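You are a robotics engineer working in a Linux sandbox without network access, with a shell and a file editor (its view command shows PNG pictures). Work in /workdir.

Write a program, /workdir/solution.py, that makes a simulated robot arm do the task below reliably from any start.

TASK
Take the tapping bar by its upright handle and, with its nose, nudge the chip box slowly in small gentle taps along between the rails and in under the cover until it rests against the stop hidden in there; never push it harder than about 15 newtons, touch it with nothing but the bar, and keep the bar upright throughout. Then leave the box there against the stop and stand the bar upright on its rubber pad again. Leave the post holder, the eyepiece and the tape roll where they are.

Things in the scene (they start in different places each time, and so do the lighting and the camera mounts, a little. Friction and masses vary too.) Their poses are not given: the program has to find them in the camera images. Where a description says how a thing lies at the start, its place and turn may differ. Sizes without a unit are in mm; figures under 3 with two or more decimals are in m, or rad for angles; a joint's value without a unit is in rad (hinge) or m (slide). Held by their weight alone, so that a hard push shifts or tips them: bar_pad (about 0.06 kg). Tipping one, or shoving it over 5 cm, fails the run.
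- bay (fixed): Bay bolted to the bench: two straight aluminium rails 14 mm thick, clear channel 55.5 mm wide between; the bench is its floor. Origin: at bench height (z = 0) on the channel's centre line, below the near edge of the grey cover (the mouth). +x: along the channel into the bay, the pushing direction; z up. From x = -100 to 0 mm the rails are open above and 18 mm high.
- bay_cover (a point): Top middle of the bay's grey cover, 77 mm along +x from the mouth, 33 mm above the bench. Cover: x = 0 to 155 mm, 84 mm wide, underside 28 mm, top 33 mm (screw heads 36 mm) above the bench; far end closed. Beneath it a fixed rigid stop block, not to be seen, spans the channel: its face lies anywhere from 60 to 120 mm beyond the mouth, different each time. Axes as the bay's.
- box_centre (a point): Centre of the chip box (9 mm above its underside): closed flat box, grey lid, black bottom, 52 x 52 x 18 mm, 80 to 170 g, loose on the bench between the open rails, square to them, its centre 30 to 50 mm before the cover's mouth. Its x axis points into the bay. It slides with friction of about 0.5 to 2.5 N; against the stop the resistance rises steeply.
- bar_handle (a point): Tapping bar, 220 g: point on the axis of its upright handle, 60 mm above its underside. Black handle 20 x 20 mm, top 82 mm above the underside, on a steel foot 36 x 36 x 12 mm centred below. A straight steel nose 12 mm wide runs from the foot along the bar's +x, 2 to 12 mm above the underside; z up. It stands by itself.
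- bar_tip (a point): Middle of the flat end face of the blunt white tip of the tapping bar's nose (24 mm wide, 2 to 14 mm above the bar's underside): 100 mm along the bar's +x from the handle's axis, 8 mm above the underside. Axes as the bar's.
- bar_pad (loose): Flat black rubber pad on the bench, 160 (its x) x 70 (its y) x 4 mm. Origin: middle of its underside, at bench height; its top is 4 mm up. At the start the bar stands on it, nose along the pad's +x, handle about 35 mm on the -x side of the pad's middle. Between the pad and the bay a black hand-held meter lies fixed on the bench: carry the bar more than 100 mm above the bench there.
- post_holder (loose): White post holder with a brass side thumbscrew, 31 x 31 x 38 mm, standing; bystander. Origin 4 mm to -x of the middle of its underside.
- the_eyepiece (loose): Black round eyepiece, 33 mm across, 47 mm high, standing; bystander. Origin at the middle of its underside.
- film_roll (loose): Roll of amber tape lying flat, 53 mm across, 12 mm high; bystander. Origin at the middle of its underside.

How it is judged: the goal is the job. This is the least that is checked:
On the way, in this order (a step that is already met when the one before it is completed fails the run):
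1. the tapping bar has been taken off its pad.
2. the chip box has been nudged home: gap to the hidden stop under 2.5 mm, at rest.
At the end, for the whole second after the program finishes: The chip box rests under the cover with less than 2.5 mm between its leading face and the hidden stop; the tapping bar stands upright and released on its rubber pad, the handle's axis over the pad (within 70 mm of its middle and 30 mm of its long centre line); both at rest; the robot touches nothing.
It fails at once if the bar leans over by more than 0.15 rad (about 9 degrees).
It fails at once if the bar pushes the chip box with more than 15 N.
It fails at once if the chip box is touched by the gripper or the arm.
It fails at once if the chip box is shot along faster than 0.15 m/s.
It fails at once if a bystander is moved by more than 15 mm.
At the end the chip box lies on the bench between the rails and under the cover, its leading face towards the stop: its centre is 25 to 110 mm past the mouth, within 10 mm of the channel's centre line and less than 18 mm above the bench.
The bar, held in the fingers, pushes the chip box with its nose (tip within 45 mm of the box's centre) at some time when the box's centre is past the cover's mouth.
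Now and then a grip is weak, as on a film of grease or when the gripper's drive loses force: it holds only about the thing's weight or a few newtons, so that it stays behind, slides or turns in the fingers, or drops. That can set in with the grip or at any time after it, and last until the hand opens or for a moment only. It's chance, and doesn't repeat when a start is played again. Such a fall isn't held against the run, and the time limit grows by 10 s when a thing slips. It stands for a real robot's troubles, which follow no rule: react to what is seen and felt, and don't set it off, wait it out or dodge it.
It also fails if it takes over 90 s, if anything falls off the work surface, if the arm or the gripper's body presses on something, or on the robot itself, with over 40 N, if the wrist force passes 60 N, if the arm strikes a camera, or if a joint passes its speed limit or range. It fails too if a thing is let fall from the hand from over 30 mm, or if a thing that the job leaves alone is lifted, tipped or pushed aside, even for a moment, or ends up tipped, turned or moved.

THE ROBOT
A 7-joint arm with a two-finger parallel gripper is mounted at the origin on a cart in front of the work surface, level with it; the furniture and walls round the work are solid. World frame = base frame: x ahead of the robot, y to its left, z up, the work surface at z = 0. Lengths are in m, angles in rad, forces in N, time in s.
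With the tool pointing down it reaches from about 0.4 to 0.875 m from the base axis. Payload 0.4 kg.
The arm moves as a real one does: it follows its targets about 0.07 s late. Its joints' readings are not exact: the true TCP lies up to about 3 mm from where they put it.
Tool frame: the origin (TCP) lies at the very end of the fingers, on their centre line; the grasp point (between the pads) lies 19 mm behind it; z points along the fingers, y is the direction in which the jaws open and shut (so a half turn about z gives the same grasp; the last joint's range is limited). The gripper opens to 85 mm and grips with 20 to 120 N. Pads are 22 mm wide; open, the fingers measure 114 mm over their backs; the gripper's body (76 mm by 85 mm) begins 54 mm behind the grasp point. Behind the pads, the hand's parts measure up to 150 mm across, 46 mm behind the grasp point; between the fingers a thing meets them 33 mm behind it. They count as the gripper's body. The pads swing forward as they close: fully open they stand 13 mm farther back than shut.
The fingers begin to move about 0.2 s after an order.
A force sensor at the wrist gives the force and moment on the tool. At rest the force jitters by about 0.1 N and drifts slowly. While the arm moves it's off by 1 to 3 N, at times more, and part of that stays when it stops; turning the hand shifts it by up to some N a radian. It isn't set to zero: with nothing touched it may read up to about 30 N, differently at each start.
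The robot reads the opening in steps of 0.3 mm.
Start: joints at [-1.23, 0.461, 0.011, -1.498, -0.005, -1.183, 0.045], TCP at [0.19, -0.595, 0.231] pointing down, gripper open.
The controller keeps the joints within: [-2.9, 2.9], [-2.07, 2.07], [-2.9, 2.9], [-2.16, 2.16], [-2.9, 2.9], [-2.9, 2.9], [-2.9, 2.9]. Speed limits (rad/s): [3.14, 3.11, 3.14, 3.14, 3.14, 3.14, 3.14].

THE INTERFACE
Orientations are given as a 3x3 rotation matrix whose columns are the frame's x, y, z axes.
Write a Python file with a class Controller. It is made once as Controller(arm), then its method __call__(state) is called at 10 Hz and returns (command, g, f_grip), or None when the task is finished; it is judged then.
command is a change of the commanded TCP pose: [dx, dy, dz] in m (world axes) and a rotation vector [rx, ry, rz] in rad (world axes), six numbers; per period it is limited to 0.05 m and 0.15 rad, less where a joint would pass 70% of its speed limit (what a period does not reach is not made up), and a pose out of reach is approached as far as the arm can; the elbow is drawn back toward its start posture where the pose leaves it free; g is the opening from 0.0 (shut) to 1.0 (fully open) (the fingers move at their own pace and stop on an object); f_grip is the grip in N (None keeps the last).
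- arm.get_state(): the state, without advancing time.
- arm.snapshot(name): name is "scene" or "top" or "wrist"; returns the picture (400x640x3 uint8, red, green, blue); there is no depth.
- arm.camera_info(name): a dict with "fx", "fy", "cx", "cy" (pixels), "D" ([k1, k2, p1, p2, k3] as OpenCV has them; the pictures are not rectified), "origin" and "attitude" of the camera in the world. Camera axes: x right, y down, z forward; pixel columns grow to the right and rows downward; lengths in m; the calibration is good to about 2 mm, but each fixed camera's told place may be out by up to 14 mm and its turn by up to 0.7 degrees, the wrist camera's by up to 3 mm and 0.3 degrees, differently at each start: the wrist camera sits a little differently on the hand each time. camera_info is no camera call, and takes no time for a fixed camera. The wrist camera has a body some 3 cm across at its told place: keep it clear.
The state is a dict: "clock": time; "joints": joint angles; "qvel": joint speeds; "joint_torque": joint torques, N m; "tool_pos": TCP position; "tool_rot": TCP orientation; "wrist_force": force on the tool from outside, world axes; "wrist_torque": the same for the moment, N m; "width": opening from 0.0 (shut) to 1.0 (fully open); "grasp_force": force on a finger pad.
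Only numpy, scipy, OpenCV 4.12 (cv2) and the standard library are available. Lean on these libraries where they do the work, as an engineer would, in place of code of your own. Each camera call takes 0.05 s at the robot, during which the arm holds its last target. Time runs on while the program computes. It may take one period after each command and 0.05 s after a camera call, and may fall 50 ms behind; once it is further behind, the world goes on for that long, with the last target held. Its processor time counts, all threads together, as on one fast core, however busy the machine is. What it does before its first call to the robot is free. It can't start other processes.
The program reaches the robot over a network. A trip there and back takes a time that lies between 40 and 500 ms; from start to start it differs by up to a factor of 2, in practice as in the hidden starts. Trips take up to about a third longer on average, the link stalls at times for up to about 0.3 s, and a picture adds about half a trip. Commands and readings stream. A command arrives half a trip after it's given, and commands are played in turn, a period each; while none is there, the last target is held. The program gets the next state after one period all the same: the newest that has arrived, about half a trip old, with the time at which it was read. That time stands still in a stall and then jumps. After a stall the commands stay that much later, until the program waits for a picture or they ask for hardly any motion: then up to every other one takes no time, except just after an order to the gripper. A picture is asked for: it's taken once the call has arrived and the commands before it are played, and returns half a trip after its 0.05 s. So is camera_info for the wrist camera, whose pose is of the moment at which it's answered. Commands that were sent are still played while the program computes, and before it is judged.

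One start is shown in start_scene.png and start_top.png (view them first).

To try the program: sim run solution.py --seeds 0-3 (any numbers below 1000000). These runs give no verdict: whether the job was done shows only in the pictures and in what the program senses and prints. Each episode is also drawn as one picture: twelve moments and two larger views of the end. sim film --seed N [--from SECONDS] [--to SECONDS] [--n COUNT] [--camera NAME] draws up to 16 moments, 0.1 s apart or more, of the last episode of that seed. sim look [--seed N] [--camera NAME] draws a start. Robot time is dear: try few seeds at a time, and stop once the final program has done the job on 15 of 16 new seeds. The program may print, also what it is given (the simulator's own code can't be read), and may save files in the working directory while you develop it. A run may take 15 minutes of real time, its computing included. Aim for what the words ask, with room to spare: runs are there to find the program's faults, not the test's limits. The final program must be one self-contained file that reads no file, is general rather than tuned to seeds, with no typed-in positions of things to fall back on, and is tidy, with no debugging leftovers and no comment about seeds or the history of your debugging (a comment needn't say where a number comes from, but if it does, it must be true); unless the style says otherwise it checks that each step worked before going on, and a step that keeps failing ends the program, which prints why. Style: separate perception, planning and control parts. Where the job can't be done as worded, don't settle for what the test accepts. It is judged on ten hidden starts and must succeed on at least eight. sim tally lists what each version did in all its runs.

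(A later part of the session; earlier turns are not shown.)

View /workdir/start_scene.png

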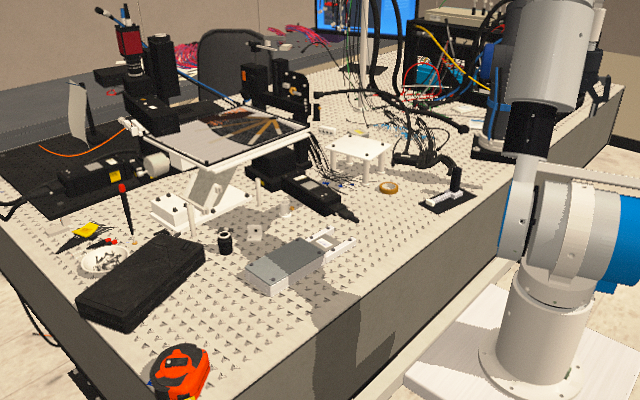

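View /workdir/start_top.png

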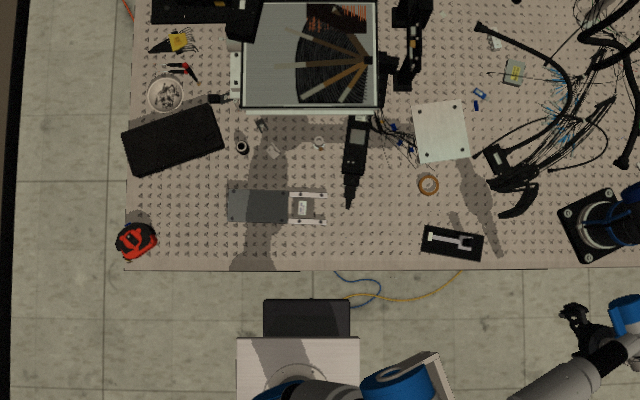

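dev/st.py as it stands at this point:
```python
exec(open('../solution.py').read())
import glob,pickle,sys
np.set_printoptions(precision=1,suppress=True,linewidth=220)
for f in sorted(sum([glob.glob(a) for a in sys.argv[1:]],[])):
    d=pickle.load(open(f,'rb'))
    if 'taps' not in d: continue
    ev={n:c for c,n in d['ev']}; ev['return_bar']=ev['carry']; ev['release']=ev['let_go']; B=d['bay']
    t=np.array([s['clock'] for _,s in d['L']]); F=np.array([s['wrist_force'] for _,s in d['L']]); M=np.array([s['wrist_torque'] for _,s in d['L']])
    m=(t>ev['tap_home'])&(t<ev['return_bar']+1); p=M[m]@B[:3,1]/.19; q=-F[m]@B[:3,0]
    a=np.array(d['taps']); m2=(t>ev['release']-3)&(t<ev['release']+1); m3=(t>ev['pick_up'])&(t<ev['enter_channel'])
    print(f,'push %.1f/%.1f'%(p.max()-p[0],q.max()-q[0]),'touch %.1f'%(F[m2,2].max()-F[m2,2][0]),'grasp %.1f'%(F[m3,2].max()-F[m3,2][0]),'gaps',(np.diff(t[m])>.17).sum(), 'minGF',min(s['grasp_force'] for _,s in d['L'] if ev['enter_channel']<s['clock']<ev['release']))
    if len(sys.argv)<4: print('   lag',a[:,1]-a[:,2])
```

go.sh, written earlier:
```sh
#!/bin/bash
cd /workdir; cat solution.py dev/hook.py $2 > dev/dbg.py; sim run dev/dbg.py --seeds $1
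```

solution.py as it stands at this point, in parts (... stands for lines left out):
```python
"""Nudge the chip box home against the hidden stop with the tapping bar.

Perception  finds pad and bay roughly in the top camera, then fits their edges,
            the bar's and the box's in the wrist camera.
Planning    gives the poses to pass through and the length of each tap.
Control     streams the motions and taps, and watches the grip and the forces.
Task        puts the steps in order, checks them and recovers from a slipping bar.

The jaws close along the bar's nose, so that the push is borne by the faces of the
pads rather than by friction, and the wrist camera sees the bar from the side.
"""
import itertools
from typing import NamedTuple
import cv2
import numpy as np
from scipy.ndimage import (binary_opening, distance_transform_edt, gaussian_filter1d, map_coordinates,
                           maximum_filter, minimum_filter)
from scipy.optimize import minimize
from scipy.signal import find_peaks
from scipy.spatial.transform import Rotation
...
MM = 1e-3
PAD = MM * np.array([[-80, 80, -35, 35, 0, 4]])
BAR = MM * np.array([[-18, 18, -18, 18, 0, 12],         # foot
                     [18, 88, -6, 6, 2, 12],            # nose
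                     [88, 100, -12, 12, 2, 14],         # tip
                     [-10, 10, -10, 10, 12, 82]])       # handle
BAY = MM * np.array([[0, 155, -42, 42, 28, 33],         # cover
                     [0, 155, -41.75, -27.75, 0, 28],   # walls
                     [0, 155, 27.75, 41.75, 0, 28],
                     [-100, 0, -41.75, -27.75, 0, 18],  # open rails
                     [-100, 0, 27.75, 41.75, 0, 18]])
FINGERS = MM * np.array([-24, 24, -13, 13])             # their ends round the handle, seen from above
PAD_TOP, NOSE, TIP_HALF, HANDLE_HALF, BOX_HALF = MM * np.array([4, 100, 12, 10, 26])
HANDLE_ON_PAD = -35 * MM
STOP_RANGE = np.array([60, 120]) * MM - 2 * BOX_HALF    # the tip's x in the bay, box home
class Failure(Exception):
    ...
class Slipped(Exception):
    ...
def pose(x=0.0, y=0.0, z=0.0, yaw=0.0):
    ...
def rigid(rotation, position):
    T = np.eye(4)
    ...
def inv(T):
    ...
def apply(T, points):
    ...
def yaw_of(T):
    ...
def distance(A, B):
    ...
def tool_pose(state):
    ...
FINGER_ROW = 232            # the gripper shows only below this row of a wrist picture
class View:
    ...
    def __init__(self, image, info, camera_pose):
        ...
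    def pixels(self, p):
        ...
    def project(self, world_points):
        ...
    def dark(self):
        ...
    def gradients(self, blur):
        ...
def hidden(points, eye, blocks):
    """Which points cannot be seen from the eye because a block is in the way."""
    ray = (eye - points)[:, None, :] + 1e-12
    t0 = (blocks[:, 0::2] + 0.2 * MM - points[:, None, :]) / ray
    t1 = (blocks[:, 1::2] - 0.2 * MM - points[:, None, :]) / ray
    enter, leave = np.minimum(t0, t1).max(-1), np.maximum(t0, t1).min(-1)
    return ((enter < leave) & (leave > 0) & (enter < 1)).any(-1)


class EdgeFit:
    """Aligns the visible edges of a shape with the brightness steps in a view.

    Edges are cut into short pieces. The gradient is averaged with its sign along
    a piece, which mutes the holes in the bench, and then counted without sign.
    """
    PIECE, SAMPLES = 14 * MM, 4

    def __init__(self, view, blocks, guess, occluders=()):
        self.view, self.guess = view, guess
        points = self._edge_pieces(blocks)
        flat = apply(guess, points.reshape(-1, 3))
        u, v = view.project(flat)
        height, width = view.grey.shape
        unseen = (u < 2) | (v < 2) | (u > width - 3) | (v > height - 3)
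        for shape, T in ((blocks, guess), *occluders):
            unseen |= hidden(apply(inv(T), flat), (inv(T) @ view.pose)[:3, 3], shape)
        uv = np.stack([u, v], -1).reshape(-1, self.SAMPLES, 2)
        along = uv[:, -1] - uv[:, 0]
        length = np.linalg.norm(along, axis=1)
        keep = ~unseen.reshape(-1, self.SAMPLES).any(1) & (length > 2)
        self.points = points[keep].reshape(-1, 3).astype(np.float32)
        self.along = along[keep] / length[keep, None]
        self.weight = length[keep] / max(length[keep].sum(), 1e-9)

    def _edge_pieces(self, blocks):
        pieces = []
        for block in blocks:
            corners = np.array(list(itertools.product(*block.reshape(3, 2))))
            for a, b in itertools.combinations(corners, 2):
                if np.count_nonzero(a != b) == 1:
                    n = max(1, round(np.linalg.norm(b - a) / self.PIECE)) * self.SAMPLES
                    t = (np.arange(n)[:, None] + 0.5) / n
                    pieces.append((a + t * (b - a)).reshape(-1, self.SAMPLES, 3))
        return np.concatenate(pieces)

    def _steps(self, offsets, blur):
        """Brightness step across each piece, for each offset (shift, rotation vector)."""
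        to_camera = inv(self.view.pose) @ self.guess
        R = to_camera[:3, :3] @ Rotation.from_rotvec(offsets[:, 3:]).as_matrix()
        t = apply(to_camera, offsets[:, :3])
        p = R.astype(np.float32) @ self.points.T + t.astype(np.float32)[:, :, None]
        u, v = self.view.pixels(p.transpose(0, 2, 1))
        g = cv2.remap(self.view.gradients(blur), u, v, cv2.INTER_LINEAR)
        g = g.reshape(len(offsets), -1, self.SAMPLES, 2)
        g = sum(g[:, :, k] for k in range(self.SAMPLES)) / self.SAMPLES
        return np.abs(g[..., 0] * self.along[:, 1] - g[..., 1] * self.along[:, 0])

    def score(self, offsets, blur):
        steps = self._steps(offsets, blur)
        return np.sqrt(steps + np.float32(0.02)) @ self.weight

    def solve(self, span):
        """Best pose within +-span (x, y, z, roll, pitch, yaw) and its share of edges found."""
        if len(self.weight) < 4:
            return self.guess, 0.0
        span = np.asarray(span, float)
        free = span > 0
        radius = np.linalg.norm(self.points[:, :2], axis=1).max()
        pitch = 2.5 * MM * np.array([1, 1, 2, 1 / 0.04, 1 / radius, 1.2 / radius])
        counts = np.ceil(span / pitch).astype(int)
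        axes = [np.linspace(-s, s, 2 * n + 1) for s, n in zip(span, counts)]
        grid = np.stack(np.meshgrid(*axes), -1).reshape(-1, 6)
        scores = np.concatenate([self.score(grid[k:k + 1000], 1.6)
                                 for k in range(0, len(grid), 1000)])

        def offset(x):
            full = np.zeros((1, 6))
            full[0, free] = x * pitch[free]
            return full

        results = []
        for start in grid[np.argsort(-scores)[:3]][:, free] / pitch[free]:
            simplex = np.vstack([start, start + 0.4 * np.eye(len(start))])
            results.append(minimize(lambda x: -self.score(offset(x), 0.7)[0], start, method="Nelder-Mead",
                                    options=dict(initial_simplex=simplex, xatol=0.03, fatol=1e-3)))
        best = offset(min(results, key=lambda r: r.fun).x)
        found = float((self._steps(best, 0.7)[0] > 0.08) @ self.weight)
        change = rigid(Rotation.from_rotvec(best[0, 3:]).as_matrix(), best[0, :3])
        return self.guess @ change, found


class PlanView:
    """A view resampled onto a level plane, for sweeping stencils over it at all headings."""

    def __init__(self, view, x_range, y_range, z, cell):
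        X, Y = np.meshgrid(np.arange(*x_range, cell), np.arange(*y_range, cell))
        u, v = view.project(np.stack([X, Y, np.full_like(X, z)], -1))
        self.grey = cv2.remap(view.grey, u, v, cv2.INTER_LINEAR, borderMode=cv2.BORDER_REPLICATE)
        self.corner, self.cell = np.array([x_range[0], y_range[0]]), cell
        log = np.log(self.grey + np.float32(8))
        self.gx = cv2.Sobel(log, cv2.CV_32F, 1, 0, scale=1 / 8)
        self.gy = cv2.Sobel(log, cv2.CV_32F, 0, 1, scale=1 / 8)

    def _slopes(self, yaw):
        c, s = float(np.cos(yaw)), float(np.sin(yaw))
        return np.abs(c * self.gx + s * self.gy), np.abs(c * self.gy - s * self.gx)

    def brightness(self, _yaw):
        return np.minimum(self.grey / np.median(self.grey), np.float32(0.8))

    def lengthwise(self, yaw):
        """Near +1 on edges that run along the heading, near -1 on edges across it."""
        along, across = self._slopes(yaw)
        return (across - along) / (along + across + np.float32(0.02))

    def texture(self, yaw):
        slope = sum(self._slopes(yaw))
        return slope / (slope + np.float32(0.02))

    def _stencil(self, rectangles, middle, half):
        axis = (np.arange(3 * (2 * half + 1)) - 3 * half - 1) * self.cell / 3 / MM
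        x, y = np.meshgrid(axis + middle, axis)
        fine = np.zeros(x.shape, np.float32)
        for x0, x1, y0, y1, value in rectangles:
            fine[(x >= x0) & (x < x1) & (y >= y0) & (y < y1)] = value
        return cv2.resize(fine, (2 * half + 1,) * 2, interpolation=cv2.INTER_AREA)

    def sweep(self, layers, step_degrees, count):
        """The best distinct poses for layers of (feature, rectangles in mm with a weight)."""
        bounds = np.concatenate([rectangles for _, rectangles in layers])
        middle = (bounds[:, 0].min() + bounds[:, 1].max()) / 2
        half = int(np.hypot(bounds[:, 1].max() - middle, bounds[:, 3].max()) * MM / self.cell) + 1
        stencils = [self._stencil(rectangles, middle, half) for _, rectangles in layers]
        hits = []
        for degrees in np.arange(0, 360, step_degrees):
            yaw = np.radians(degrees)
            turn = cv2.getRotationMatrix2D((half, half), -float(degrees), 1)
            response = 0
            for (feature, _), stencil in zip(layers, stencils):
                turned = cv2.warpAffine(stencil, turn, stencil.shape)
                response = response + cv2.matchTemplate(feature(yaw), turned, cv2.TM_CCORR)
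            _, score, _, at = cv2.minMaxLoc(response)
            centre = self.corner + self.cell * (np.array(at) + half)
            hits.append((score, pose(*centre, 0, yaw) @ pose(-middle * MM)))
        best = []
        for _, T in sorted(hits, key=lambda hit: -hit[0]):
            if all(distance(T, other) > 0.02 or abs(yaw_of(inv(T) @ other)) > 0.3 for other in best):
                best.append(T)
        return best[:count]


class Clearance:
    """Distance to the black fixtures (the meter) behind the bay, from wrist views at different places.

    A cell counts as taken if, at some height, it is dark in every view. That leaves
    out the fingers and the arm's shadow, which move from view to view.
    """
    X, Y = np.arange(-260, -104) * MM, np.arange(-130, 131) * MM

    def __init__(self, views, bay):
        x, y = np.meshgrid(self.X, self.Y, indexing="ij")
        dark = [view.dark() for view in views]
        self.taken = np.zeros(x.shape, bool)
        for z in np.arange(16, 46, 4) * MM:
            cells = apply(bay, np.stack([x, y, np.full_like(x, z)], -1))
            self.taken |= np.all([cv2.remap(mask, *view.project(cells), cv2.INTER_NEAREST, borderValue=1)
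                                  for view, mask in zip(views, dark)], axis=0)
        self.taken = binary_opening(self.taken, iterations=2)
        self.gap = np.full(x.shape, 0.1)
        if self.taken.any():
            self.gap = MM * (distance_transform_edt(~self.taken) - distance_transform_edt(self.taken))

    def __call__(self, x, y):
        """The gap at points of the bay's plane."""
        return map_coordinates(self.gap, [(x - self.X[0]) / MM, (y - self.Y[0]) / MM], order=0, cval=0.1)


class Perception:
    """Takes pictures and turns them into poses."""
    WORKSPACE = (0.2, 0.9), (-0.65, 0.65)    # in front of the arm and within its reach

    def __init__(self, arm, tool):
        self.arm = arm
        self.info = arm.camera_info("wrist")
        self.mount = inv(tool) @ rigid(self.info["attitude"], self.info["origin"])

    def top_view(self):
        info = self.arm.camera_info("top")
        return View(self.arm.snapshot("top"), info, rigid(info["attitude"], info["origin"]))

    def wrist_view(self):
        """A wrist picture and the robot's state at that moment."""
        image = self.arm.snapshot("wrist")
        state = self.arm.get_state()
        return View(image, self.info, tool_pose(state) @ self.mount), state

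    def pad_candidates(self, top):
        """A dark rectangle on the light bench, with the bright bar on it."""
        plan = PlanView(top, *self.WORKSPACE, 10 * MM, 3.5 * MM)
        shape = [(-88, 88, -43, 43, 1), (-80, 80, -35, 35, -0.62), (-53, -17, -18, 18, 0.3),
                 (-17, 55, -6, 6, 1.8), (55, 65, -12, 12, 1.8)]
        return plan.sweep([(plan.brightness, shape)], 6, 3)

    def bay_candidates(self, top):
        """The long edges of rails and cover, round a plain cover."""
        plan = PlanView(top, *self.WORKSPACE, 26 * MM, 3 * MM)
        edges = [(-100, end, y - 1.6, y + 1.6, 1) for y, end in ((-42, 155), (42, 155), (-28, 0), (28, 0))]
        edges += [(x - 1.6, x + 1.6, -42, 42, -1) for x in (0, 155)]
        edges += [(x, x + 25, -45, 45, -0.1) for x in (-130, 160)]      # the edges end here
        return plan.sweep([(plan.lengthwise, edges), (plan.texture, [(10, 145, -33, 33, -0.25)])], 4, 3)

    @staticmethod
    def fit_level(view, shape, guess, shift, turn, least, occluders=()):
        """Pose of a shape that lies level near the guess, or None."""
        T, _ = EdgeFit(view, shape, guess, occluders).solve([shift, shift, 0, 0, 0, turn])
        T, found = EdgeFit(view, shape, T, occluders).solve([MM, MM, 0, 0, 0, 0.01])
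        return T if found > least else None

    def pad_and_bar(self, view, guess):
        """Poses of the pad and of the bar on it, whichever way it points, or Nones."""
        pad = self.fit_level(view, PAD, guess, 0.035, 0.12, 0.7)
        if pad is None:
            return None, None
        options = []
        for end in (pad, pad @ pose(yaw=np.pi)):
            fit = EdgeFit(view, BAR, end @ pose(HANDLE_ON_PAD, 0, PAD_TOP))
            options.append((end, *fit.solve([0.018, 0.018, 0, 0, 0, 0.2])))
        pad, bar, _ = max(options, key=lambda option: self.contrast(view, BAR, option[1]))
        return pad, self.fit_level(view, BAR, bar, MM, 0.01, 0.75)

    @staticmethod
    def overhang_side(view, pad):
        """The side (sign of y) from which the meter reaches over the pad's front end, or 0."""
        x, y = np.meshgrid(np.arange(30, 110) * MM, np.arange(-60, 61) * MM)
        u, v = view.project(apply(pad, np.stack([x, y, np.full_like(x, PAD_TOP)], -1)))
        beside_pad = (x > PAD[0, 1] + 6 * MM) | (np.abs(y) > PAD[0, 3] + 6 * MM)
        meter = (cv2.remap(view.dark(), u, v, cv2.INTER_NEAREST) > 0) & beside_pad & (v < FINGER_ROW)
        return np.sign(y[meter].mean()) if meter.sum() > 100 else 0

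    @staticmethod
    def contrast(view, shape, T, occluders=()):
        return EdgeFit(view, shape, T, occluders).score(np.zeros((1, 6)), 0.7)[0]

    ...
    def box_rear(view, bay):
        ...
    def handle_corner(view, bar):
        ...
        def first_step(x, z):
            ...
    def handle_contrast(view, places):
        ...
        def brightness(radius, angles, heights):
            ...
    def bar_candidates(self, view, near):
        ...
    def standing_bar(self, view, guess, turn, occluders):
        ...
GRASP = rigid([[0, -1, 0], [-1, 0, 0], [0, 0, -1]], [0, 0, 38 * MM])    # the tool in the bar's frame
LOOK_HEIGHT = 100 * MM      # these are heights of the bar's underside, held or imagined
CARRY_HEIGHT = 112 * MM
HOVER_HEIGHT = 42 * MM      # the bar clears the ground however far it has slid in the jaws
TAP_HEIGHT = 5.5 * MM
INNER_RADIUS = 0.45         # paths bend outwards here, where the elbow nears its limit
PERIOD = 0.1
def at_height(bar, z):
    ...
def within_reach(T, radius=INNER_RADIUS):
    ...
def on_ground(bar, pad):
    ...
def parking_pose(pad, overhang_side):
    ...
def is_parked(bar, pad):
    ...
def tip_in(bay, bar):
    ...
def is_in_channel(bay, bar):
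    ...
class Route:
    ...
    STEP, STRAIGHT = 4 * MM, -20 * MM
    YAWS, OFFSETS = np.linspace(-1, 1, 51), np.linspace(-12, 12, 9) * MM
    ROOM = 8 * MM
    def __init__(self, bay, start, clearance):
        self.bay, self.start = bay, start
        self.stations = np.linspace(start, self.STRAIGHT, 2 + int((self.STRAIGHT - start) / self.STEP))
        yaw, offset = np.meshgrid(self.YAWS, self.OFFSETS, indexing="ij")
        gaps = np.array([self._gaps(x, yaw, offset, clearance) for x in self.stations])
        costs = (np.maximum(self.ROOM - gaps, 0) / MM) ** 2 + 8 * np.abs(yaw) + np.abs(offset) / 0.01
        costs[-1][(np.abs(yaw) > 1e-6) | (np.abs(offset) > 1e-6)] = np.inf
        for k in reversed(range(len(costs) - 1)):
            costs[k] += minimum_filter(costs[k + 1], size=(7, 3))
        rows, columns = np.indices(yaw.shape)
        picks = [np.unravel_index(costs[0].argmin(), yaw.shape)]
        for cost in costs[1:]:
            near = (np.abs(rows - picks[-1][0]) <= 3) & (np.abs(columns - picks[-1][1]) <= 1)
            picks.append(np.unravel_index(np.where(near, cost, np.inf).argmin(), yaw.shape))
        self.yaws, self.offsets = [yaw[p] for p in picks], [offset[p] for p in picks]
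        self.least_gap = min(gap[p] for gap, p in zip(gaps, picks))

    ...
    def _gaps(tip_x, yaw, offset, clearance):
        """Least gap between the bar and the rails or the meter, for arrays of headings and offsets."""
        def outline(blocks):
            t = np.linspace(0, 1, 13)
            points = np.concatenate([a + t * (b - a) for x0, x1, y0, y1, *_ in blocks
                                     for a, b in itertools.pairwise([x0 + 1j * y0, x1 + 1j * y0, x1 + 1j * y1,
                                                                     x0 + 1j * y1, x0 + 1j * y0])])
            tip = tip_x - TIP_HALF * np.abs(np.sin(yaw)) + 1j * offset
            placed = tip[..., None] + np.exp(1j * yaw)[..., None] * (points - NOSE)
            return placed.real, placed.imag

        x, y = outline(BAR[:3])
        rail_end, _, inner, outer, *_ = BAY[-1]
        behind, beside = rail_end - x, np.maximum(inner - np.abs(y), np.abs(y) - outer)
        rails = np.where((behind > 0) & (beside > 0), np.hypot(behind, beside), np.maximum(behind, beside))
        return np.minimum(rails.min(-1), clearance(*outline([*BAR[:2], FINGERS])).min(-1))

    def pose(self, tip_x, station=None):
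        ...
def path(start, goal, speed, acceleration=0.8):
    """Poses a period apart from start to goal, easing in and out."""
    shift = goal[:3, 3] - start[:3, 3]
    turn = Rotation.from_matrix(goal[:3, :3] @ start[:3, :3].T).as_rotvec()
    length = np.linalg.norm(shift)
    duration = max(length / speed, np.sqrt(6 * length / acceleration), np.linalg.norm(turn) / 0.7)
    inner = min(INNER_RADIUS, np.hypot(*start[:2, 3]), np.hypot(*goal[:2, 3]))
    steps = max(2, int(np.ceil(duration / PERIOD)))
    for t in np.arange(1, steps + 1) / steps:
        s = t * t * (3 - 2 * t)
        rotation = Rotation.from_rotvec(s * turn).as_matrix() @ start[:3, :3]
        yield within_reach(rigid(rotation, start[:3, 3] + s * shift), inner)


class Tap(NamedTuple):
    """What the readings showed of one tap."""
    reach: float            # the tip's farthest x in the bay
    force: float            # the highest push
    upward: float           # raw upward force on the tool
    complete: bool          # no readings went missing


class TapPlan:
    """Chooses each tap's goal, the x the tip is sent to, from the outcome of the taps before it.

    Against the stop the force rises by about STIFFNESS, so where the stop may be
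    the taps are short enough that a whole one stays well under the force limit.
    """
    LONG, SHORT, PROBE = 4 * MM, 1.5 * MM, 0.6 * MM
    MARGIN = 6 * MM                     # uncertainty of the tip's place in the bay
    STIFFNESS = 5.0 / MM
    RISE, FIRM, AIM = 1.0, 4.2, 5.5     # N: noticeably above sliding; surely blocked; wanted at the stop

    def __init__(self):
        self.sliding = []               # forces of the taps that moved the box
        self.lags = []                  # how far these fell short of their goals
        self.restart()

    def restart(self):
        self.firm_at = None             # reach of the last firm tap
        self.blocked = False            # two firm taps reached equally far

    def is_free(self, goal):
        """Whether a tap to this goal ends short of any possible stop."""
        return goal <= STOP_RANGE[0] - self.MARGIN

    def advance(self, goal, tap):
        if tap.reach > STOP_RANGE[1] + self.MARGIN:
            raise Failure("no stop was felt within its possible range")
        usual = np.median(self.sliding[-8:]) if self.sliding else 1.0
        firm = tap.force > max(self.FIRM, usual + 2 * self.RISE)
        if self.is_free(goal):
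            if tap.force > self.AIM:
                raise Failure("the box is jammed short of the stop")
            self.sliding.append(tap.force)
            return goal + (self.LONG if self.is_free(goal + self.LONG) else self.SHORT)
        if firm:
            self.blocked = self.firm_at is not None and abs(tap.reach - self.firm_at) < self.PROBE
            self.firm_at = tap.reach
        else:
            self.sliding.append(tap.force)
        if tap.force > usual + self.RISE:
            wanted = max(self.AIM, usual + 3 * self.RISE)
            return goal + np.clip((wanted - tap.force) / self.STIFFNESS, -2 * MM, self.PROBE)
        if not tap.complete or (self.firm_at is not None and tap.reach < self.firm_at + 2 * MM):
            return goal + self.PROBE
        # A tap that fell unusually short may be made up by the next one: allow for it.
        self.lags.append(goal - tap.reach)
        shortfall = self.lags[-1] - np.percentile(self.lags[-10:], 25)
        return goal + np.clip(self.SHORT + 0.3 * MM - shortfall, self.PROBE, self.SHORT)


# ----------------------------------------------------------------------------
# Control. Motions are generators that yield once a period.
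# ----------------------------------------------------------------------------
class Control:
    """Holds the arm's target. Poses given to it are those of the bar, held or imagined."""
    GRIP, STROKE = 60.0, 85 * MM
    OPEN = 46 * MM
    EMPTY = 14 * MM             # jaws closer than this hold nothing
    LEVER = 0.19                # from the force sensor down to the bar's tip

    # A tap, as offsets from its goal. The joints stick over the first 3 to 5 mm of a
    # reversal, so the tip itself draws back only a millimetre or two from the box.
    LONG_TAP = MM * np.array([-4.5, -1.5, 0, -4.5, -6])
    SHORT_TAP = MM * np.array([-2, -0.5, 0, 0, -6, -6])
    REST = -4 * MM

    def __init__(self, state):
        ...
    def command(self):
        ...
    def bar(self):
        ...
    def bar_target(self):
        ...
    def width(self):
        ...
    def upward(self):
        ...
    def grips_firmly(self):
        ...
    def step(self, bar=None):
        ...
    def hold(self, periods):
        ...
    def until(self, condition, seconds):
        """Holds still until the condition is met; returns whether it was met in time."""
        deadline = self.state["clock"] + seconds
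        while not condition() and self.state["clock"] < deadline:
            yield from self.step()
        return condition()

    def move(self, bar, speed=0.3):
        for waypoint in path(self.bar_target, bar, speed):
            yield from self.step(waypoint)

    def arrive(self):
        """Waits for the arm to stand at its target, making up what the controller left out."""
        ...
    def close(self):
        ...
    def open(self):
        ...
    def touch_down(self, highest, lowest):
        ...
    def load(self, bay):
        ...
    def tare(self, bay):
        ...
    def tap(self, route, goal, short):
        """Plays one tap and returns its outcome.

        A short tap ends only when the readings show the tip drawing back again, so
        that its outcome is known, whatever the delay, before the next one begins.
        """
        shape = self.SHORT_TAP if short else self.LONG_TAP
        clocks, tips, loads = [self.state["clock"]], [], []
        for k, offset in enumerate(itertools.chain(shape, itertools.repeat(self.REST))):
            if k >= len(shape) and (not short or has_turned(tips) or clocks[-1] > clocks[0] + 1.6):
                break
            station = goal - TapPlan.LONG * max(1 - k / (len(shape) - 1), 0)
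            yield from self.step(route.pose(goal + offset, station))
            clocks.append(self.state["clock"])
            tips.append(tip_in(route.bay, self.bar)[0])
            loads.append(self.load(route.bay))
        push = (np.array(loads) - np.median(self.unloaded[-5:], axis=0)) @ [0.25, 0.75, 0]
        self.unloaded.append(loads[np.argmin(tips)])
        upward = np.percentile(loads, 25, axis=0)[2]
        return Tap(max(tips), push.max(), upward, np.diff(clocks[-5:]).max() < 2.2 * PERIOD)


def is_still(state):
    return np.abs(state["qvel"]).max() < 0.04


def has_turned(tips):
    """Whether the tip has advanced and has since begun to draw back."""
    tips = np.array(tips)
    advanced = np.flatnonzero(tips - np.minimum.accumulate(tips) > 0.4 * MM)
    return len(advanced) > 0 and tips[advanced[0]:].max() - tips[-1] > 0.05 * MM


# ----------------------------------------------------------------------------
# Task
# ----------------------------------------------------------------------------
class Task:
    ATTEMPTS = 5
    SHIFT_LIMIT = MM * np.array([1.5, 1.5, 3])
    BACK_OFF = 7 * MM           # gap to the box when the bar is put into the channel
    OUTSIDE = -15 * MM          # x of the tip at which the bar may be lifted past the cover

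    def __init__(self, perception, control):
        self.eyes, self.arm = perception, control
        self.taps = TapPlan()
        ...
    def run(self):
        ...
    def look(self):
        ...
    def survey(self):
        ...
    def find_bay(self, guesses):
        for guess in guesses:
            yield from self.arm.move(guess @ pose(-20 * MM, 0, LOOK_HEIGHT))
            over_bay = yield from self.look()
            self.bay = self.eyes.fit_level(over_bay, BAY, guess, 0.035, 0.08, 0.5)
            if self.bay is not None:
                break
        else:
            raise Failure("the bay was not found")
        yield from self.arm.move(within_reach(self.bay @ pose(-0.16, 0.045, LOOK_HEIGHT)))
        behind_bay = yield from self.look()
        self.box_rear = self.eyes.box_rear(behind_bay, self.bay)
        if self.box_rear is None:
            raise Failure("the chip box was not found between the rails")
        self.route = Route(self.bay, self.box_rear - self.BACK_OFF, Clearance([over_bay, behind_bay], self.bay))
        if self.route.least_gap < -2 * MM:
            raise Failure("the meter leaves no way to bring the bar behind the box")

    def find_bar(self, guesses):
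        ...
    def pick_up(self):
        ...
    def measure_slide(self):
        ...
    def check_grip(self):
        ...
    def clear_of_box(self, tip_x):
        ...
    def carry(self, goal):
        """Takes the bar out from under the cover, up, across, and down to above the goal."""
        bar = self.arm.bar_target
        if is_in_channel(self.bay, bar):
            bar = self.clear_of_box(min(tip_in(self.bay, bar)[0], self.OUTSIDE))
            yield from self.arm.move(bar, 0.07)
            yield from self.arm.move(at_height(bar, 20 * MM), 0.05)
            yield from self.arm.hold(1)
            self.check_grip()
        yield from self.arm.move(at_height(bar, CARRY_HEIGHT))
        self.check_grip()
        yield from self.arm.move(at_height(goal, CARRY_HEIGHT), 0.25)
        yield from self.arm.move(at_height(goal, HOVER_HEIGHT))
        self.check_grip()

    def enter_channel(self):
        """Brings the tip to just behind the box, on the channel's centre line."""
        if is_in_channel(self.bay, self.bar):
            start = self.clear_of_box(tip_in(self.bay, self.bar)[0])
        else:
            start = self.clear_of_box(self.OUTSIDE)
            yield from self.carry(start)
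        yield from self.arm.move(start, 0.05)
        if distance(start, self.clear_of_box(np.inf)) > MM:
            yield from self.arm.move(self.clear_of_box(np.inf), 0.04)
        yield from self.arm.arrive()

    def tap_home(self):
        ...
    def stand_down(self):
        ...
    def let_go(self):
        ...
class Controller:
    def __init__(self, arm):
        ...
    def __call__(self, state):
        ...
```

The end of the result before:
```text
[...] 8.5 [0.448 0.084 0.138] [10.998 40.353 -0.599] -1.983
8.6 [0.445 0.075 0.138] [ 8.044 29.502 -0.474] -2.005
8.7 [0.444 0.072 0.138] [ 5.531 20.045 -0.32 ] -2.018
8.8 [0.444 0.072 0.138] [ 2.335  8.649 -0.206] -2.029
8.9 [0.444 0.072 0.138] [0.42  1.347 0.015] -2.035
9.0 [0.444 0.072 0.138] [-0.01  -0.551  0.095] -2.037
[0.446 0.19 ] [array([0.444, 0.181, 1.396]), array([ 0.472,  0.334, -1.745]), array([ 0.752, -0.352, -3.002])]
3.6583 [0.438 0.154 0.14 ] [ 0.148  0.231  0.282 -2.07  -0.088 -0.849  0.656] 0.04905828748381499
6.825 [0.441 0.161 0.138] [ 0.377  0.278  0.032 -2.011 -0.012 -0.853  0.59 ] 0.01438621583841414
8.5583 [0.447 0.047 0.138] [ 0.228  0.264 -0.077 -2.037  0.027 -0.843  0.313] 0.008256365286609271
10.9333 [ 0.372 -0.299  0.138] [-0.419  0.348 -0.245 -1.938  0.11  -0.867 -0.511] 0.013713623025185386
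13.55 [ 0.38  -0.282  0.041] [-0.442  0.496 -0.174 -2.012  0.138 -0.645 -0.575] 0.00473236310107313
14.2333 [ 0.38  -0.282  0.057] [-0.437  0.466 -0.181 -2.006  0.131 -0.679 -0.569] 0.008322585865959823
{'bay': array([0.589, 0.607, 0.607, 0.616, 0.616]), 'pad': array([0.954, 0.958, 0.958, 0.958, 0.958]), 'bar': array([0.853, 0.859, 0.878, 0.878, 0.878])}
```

```bash
cd /workdir; python3 - <<'E'
s=open('solution.py').read()
s=s.replace("def move(self, bar, speed=0.3):","def move(self, bar, speed=0.25):").replace("CARRY_HEIGHT), 0.25)","CARRY_HEIGHT))")
s=s.replace('''    return np.abs(state["qvel"]).max() < 0.04''','''    """Whether the arm is at rest, but for the slow drift of its elbow."""
    return np.abs(state["qvel"]).max() < 0.06''')
s=s.replace("MARGIN = 6 * MM ","MARGIN = 8 * MM ").replace("guess, 0.035, 0.08, 0.5)","guess, 0.035, 0.08, 0.45)")
s=s.replace("The joints stick over the first 3 to 5 mm of a\n","The joints stick over the first few mm of a\n").replace("only a millimetre or two from the box","only part of the way, just clear of the box")
s=s.replace('''Perception  finds pad and bay roughly in the top camera, then fits their edges,
            the bar's and the box's in the wrist camera.
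Planning    gives the poses to pass through and the length of each tap.''','''Perception  finds pad and bay roughly in the top camera, then measures them, the bar,
            the box and the room left by the meter in the wrist camera.
Planning    gives the way into the channel and the length of each tap.''')
s=s.replace('''        for k in reversed(range(len(costs) - 1)):
''','''        for k in reversed(range(len(costs) - 1)):       # cheapest way on from each pose, in small changes
''')
s=s.replace('''        def outline(blocks):
''','''        def outline(blocks):
            """Points round the blocks, placed in the bay's plane (as complex numbers on the way)."""
''')
s=s.replace('''    def contrast(view, shape, T, occluders=()):
''','''    def contrast(view, shape, T, occluders=()):
        """How strongly the shape's edges show at the given pose."""
''')
s=s.replace("def fit_level(view, shape, guess, shift, turn, least, occluders=()):","def fit_level(view, shape, guess, shift, turn, least):").replace("EdgeFit(view, shape, guess, occluders).solve([shift","EdgeFit(view, shape, guess).solve([shift").replace("EdgeFit(view, shape, T, occluders).solve([MM","EdgeFit(view, shape, T).solve([MM")
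s=s.replace('''"""Pose of a shape that lies level near the guess, or None."""''','''"""Pose of a shape that lies level near the guess, or None if too few of its edges show."""''')
s=s.replace("Brings the tip to just behind the box, on the channel's centre line.","Brings the tip to just behind the box, on the planned route.")
s=s.replace("    SHIFT_LIMIT = MM * np.array([1.5, 1.5, 3])\n","    SHIFT_LIMIT = MM * np.array([1.5, 1.5, 3])      # of the bar in the fingers\n")
s=s.replace('''        push = (np.array(loads)''','''        # The moment is the less noisy of the two measures of the push.
        push = (np.array(loads)''')
s=s.replace("class Task:\n",'class Task:\n    """The job, step by step. A slip at any step leads to standing the bar down and taking it anew."""\n')
open('solution.py','w').write(s)
E
python3 -m pyflakes solution.py 2>/dev/null; awk 'length>120' solution.py; wc -l solution.py; sim run solution.py --seeds 1000-1007
```

```text
1007 solution.py
seed 1000: ran (58.27 s, 0.53 s of it while the program computed)
  peaks (forces smoothed over 0.04 s; joint_speed as a share of its limit): {'wrist_N': 11.37, 'joint_speed': 0.22}
  printed:
    box home: stop 92 mm past the mouth, last tap 7.2 N
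    done: the bar stands on its pad
seed 1001: ran (46.15 s, 0.55 s of it while the program computed)
  peaks (forces smoothed over 0.04 s; joint_speed as a share of its limit): {'wrist_N': 6.63, 'joint_speed': 0.34}
  printed:
    box home: stop 65 mm past the mouth, last tap 6.9 N
    done: the bar stands on its pad
seed 1002: ran (50.23 s, 0.53 s of it while the program computed)
  peaks (forces smoothed over 0.04 s; joint_speed as a share of its limit): {'wrist_N': 15.78, 'joint_speed': 0.21}
  printed:
    box home: stop 78 mm past the mouth, last tap 5.8 N
    done: the bar stands on its pad
seed 1003: ran (65.91 s, 0.57 s of it while the program computed)
  peaks (forces smoothed over 0.04 s; joint_speed as a share of its limit): {'wrist_N': 20.22, 'joint_speed': 0.35}
  printed:
    box home: stop 102 mm past the mouth, last tap 6.7 N
    done: the bar stands on its pad
seed 1004: ran (65.02 s, 0.53 s of it while the program computed)
  peaks (forces smoothed over 0.04 s; joint_speed as a share of its limit): {'wrist_N': 6.81, 'joint_speed': 0.37}
  printed:
    box home: stop 97 mm past the mouth, last tap 6.5 N
    done: the bar stands on its pad
seed 1005: ran (65.9 s, 0.53 s of it while the program computed)
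  peaks (forces smoothed over 0.04 s; joint_speed as a share of its limit): {'wrist_N': 6.41, 'joint_speed': 0.28}
  printed:
    box home: stop 103 mm past the mouth, last tap 6.2 N
    done: the bar stands on its pad
seed 1006: ran (78.93 s, 0.56 s of it while the program computed)
  peaks (forces smoothed over 0.04 s; joint_speed as a share of its limit): {'wrist_N': 10.61, 'joint_speed': 0.22}
  printed:
    12.9 s: the bar moved 6 mm in the fingers
    box home: stop 107 mm past the mouth, last tap 6.6 N
    done: the bar stands on its pad
seed 1007: ran (59.4 s, 0.55 s of it while the program computed)
  peaks (forces smoothed over 0.04 s; joint_speed as a share of its limit): {'wrist_N': 7.65, 'joint_speed': 0.33}
  printed:
    box home: stop 94 mm past the mouth, last tap 7.3 N
    done: the bar stands on its pad
seed 1000 drawn, picture: /workdir/pics/film_82_1000.png
seed 1001 drawn, picture: /workdir/pics/film_82_1001.png
seed 1002 drawn, picture: /workdir/pics/film_82_1002.png
seed 1003 drawn, picture: /workdir/pics/film_82_1003.png
seed 1004 drawn, picture: /workdir/pics/film_82_1004.png
seed 1005 drawn, picture: /workdir/pics/film_82_1005.png
seed 1006 drawn, picture: /workdir/pics/film_82_1006.png
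seed 1007 drawn, picture: /workdir/pics/film_82_1007.png
8 run
```

```bash
cd /workdir; grep -n '^class \|^def ' solution.py | awk -F: '{printf "%s:%s  ",$1,$2}' | cut -c1-1500; echo; sim run solution.py --seeds 1008-1015 | grep -v drawn; dev/go.sh 1002-1003 | grep -v drawn; cd dev; python3 st.py $(ls -t r_*|head -2) x x
```

View /workdir/pics/film_82_1006.png

```text
45:class Failure(Exception)  49:class Slipped(Exception)  53:def pose(x=0.0, y=0.0, z=0.0, yaw=0.0)  57:def rigid(rotation, position)  63:def inv(T)  67:def apply(T, points)  71:def yaw_of(T)  75:def distance(A, B)  79:def tool_pose(state)  89:class View  128:def hidden(points, eye, blocks)  137:class EdgeFit  219:class PlanView  279:class Clearance  305:class Perception  463:def at_height(bar, z)  467:def within_reach(T, radius=INNER_RADIUS)  473:def on_ground(bar, pad)  479:def parking_pose(pad, overhang_side)  486:def is_parked(bar, pad)  491:def tip_in(bay, bar)  497:def is_in_channel(bay, bar)  502:class Route  555:def path(start, goal, speed, acceleration=0.8)  569:class Tap(NamedTuple)  577:class TapPlan  630:class Control  765:def is_still(state)  770:def has_turned(tips)  780:class Task  990:class Controller  

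seed 1008: ran (72.46 s, 0.56 s of it while the program computed)
  peaks (forces smoothed over 0.04 s; joint_speed as a share of its limit): {'wrist_N': 12.92, 'joint_speed': 0.44}
  printed:
    box home: stop 117 mm past the mouth, last tap 6.1 N
    done: the bar stands on its pad
seed 1009: ran (56.63 s, 0.55 s of it while the program computed)
  peaks (forces smoothed over 0.04 s; joint_speed as a share of its limit): {'wrist_N': 10.55, 'joint_speed': 0.2}
  printed:
    box home: stop 90 mm past the mouth, last tap 4.5 N
    done: the bar stands on its pad
seed 1010: ran (71.06 s, 0.55 s of it while the program computed)
  peaks (forces smoothed over 0.04 s; joint_speed as a share of its limit): {'wrist_N': 10.93, 'joint_speed': 0.26}
  printed:
    box home: stop 112 mm past the mouth, last tap 6.0 N
    done: the bar stands on its pad
seed 1011: ran (58.93 s, 0.53 s of it while the program computed)
  peaks (forces smoothed over 0.04 s; joint_speed as a share of its limit): {'wrist_N': 6.77, 'joint_speed': 0.26}
  printed:
    box home: stop 87 mm past the mouth, last tap 6.9 N
    done: the bar stands on its pad
seed 1012: ran (54.25 s, 0.51 s of it while the program computed)
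  peaks (forces smoothed over 0.04 s; joint_speed as a share of its limit): {'wrist_N': 6.51, 'joint_speed': 0.32}
  printed:
    box home: stop 86 mm past the mouth, last tap 6.5 N
    done: the bar stands on its pad
seed 1013: ran (62.58 s, 0.53 s of it while the program computed)
  peaks (forces smoothed over 0.04 s; joint_speed as a share of its limit): {'wrist_N': 6.74, 'joint_speed': 0.38}
  printed:
    box home: stop 101 mm past the mouth, last tap 6.7 N
    done: the bar stands on its pad
seed 1014: ran (58.98 s, 0.5 s of it while the program computed)
  peaks (forces smoothed over 0.04 s; joint_speed as a share of its limit): {'wrist_N': 22.35, 'joint_speed': 0.23}
  printed:
    box home: stop 89 mm past the mouth, last tap 6.5 N
    done: the bar stands on its pad
seed 1015: ran (66.2 s, 0.51 s of it while the program computed)
  peaks (forces smoothed over 0.04 s; joint_speed as a share of its limit): {'wrist_N': 13.79, 'joint_speed': 0.29}
  printed:
    box home: stop 101 mm past the mouth, last tap 6.4 N
    done: the bar stands on its pad
8 run
seed 1002: ran (51.13 s, 0.53 s of it while the program computed)
  peaks (forces smoothed over 0.04 s; joint_speed as a share of its limit): {'wrist_N': 13.9, 'joint_speed': 0.21}
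  printed:
    box home: stop 78 mm past the mouth, last tap 6.8 N
    done: the bar stands on its pad
    r_22868_4380 survey:0.0 pick_up:7.8 enter_channel:11.2 carry:11.2 tap_home:15.9 carry:38.9 let_go:47.5
    slides 11.2:0.7 12.4:0.7 14.9:0.7 38.9:1.1 40.5:0.7 41.6:0.3 44.3:0.4
    taps 21 period 0.70 maxstride 2.01 slideF 0.2 (24.9 23.7 0.1N) (26.4 25.5 1.2N) (27.0 25.6 3.5N) (27.4 25.6 4.9N) (27.6 25.7 6.8N)
seed 1003: ran (65.22 s, 0.54 s of it while the program computed)
  peaks (forces smoothed over 0.04 s; joint_speed as a share of its limit): {'wrist_N': 8.03, 'joint_speed': 0.35}
  printed:
    box home: stop 102 mm past the mouth, last tap 6.2 N
    done: the bar stands on its pad
    r_22872_4381 survey:0.0 pick_up:8.1 enter_channel:11.5 carry:11.5 tap_home:16.3 carry:53.0 let_go:61.7
    slides 11.5:0.7 12.7:1.3 15.3:0.0 53.0:0.0 54.7:0.0 55.9:0.0 58.7:0.2
    taps 38 period 0.71 maxstride 2.09 slideF 0.4 (47.3 46.0 0.4N) (48.8 47.7 0.4N) (50.3 48.8 0.4N) (51.8 49.8 5.1N) (51.9 49.8 6.2N)
2 run
r_22868_4380.pkl push 6.9/7.1 touch 16.0 grasp 5.6 gaps 4 minGF 59.84153509140015
r_22872_4381.pkl push 6.2/6.0 touch 8.6 grasp 3.1 gaps 6 minGF 60.78738570213318
```

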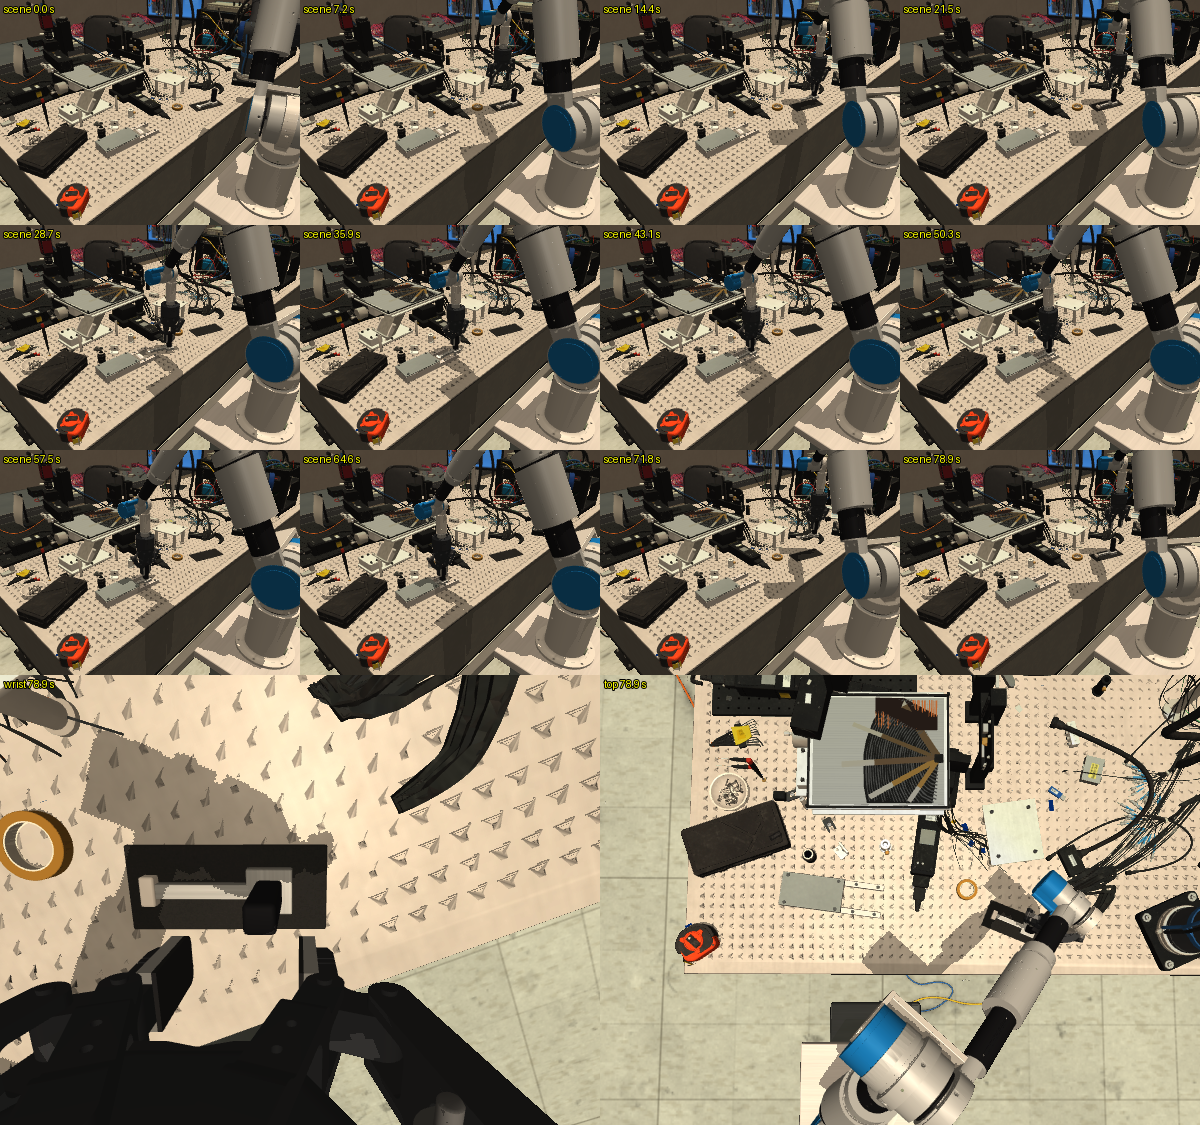

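```bash
cd /workdir; python3 - <<'E'
import cv2,glob,numpy as np
o=[]
for s in range(1000,1016):
    f=sorted(glob.glob(f'pics/film_8[0-9]_{s}.png')+glob.glob(f'pics/film_9*_{s}.png'))[0]; im=cv2.imread(f)
    o.append(np.hstack([im[830:990,740:1080],cv2.resize(im[810:970,100:360],(200,160))]))
cv2.imwrite('dev/o.png',np.vstack([np.hstack(o[k:k+4]) for k in range(0,16,4)]))
E
dev/go.sh 1014 | grep -v drawn; cd dev; python3 st.py $(ls -t r_*|head -1) x x; cd ..; sim tally | tail -8; grep -n -i 'seed\|debug\|open(' solution.py
```

View /workdir/dev/o.png

```text
seed 1014: ran (57.48 s, 0.52 s of it while the program computed)
  peaks (forces smoothed over 0.04 s; joint_speed as a share of its limit): {'wrist_N': 20.35, 'joint_speed': 0.23}
  printed:
    box home: stop 89 mm past the mouth, last tap 7.7 N
    done: the bar stands on its pad
    r_22933_4450 survey:0.0 pick_up:8.3 enter_channel:11.6 carry:11.6 tap_home:16.2 carry:45.4 let_go:53.8
    slides 11.6:0.0 12.7:0.0 15.3:0.0 45.4:0.3 47.0:0.0 48.1:0.0 50.8:0.0
    taps 29 period 0.71 maxstride 1.76 slideF 0.2 (34.8 33.5 0.1N) (36.3 35.3 -0.1N) (37.8 36.7 0.1N) (39.3 37.0 5.9N) (39.2 37.0 7.7N)
1 run
r_22933_4450.pkl push 8.0/7.4 touch 19.8 grasp 5.3 gaps 5 minGF 59.82109844684601
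version 14, dev/dbg.py: 2 runs, on seeds 3,12; peak wrist force 60 N, highest fall 1 mm, largest shift of a thing to be left alone 0 mm
version 15, dev/dbg.py: 2 runs, on seeds 11-12; peak wrist force 62 N, highest fall 3 mm, largest shift of a thing to be left alone 0 mm
version 16, dev/dbg.py: 1 runs, on seeds 14; peak wrist force 28 N, highest fall 10 mm, largest shift of a thing to be left alone 0 mm
version 17, dev/dbg.py: 2 runs, on seeds 3,12; peak wrist force 16 N, highest fall 2 mm, largest shift of a thing to be left alone 0 mm
version 18, dev/dbg.py: 1 runs, on seeds 11; peak wrist force 9 N, highest fall 3 mm, largest shift of a thing to be left alone 0 mm
version 19, dev/dbg.py: 7 runs, on seeds 20-26; peak wrist force 12 N, highest fall 0 mm, largest shift of a thing to be left alone 0 mm
version 20, solution.py as it stands: 16 runs, on seeds 1000-1015; peak wrist force 22 N, highest fall 0 mm, largest shift of a thing to be left alone 0 mm
version 21, dev/dbg.py: 3 runs, on seeds 1002-1003,1014; peak wrist force 20 N, highest fall 0 mm, largest shift of a thing to be left alone 0 mm
715:    def open(self):
974:        yield from self.arm.open()
```

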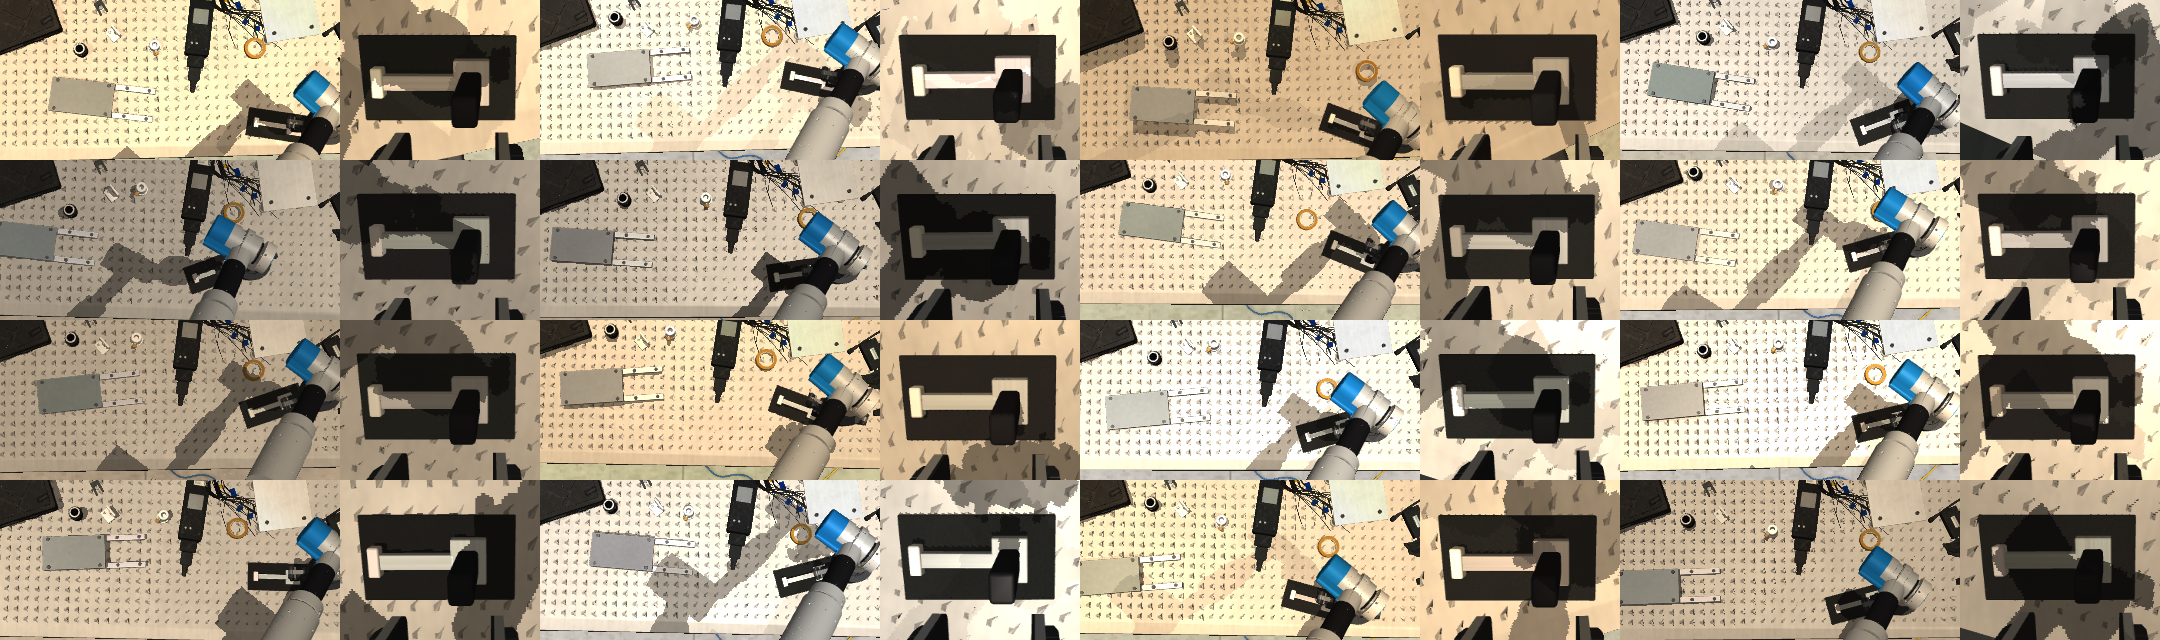

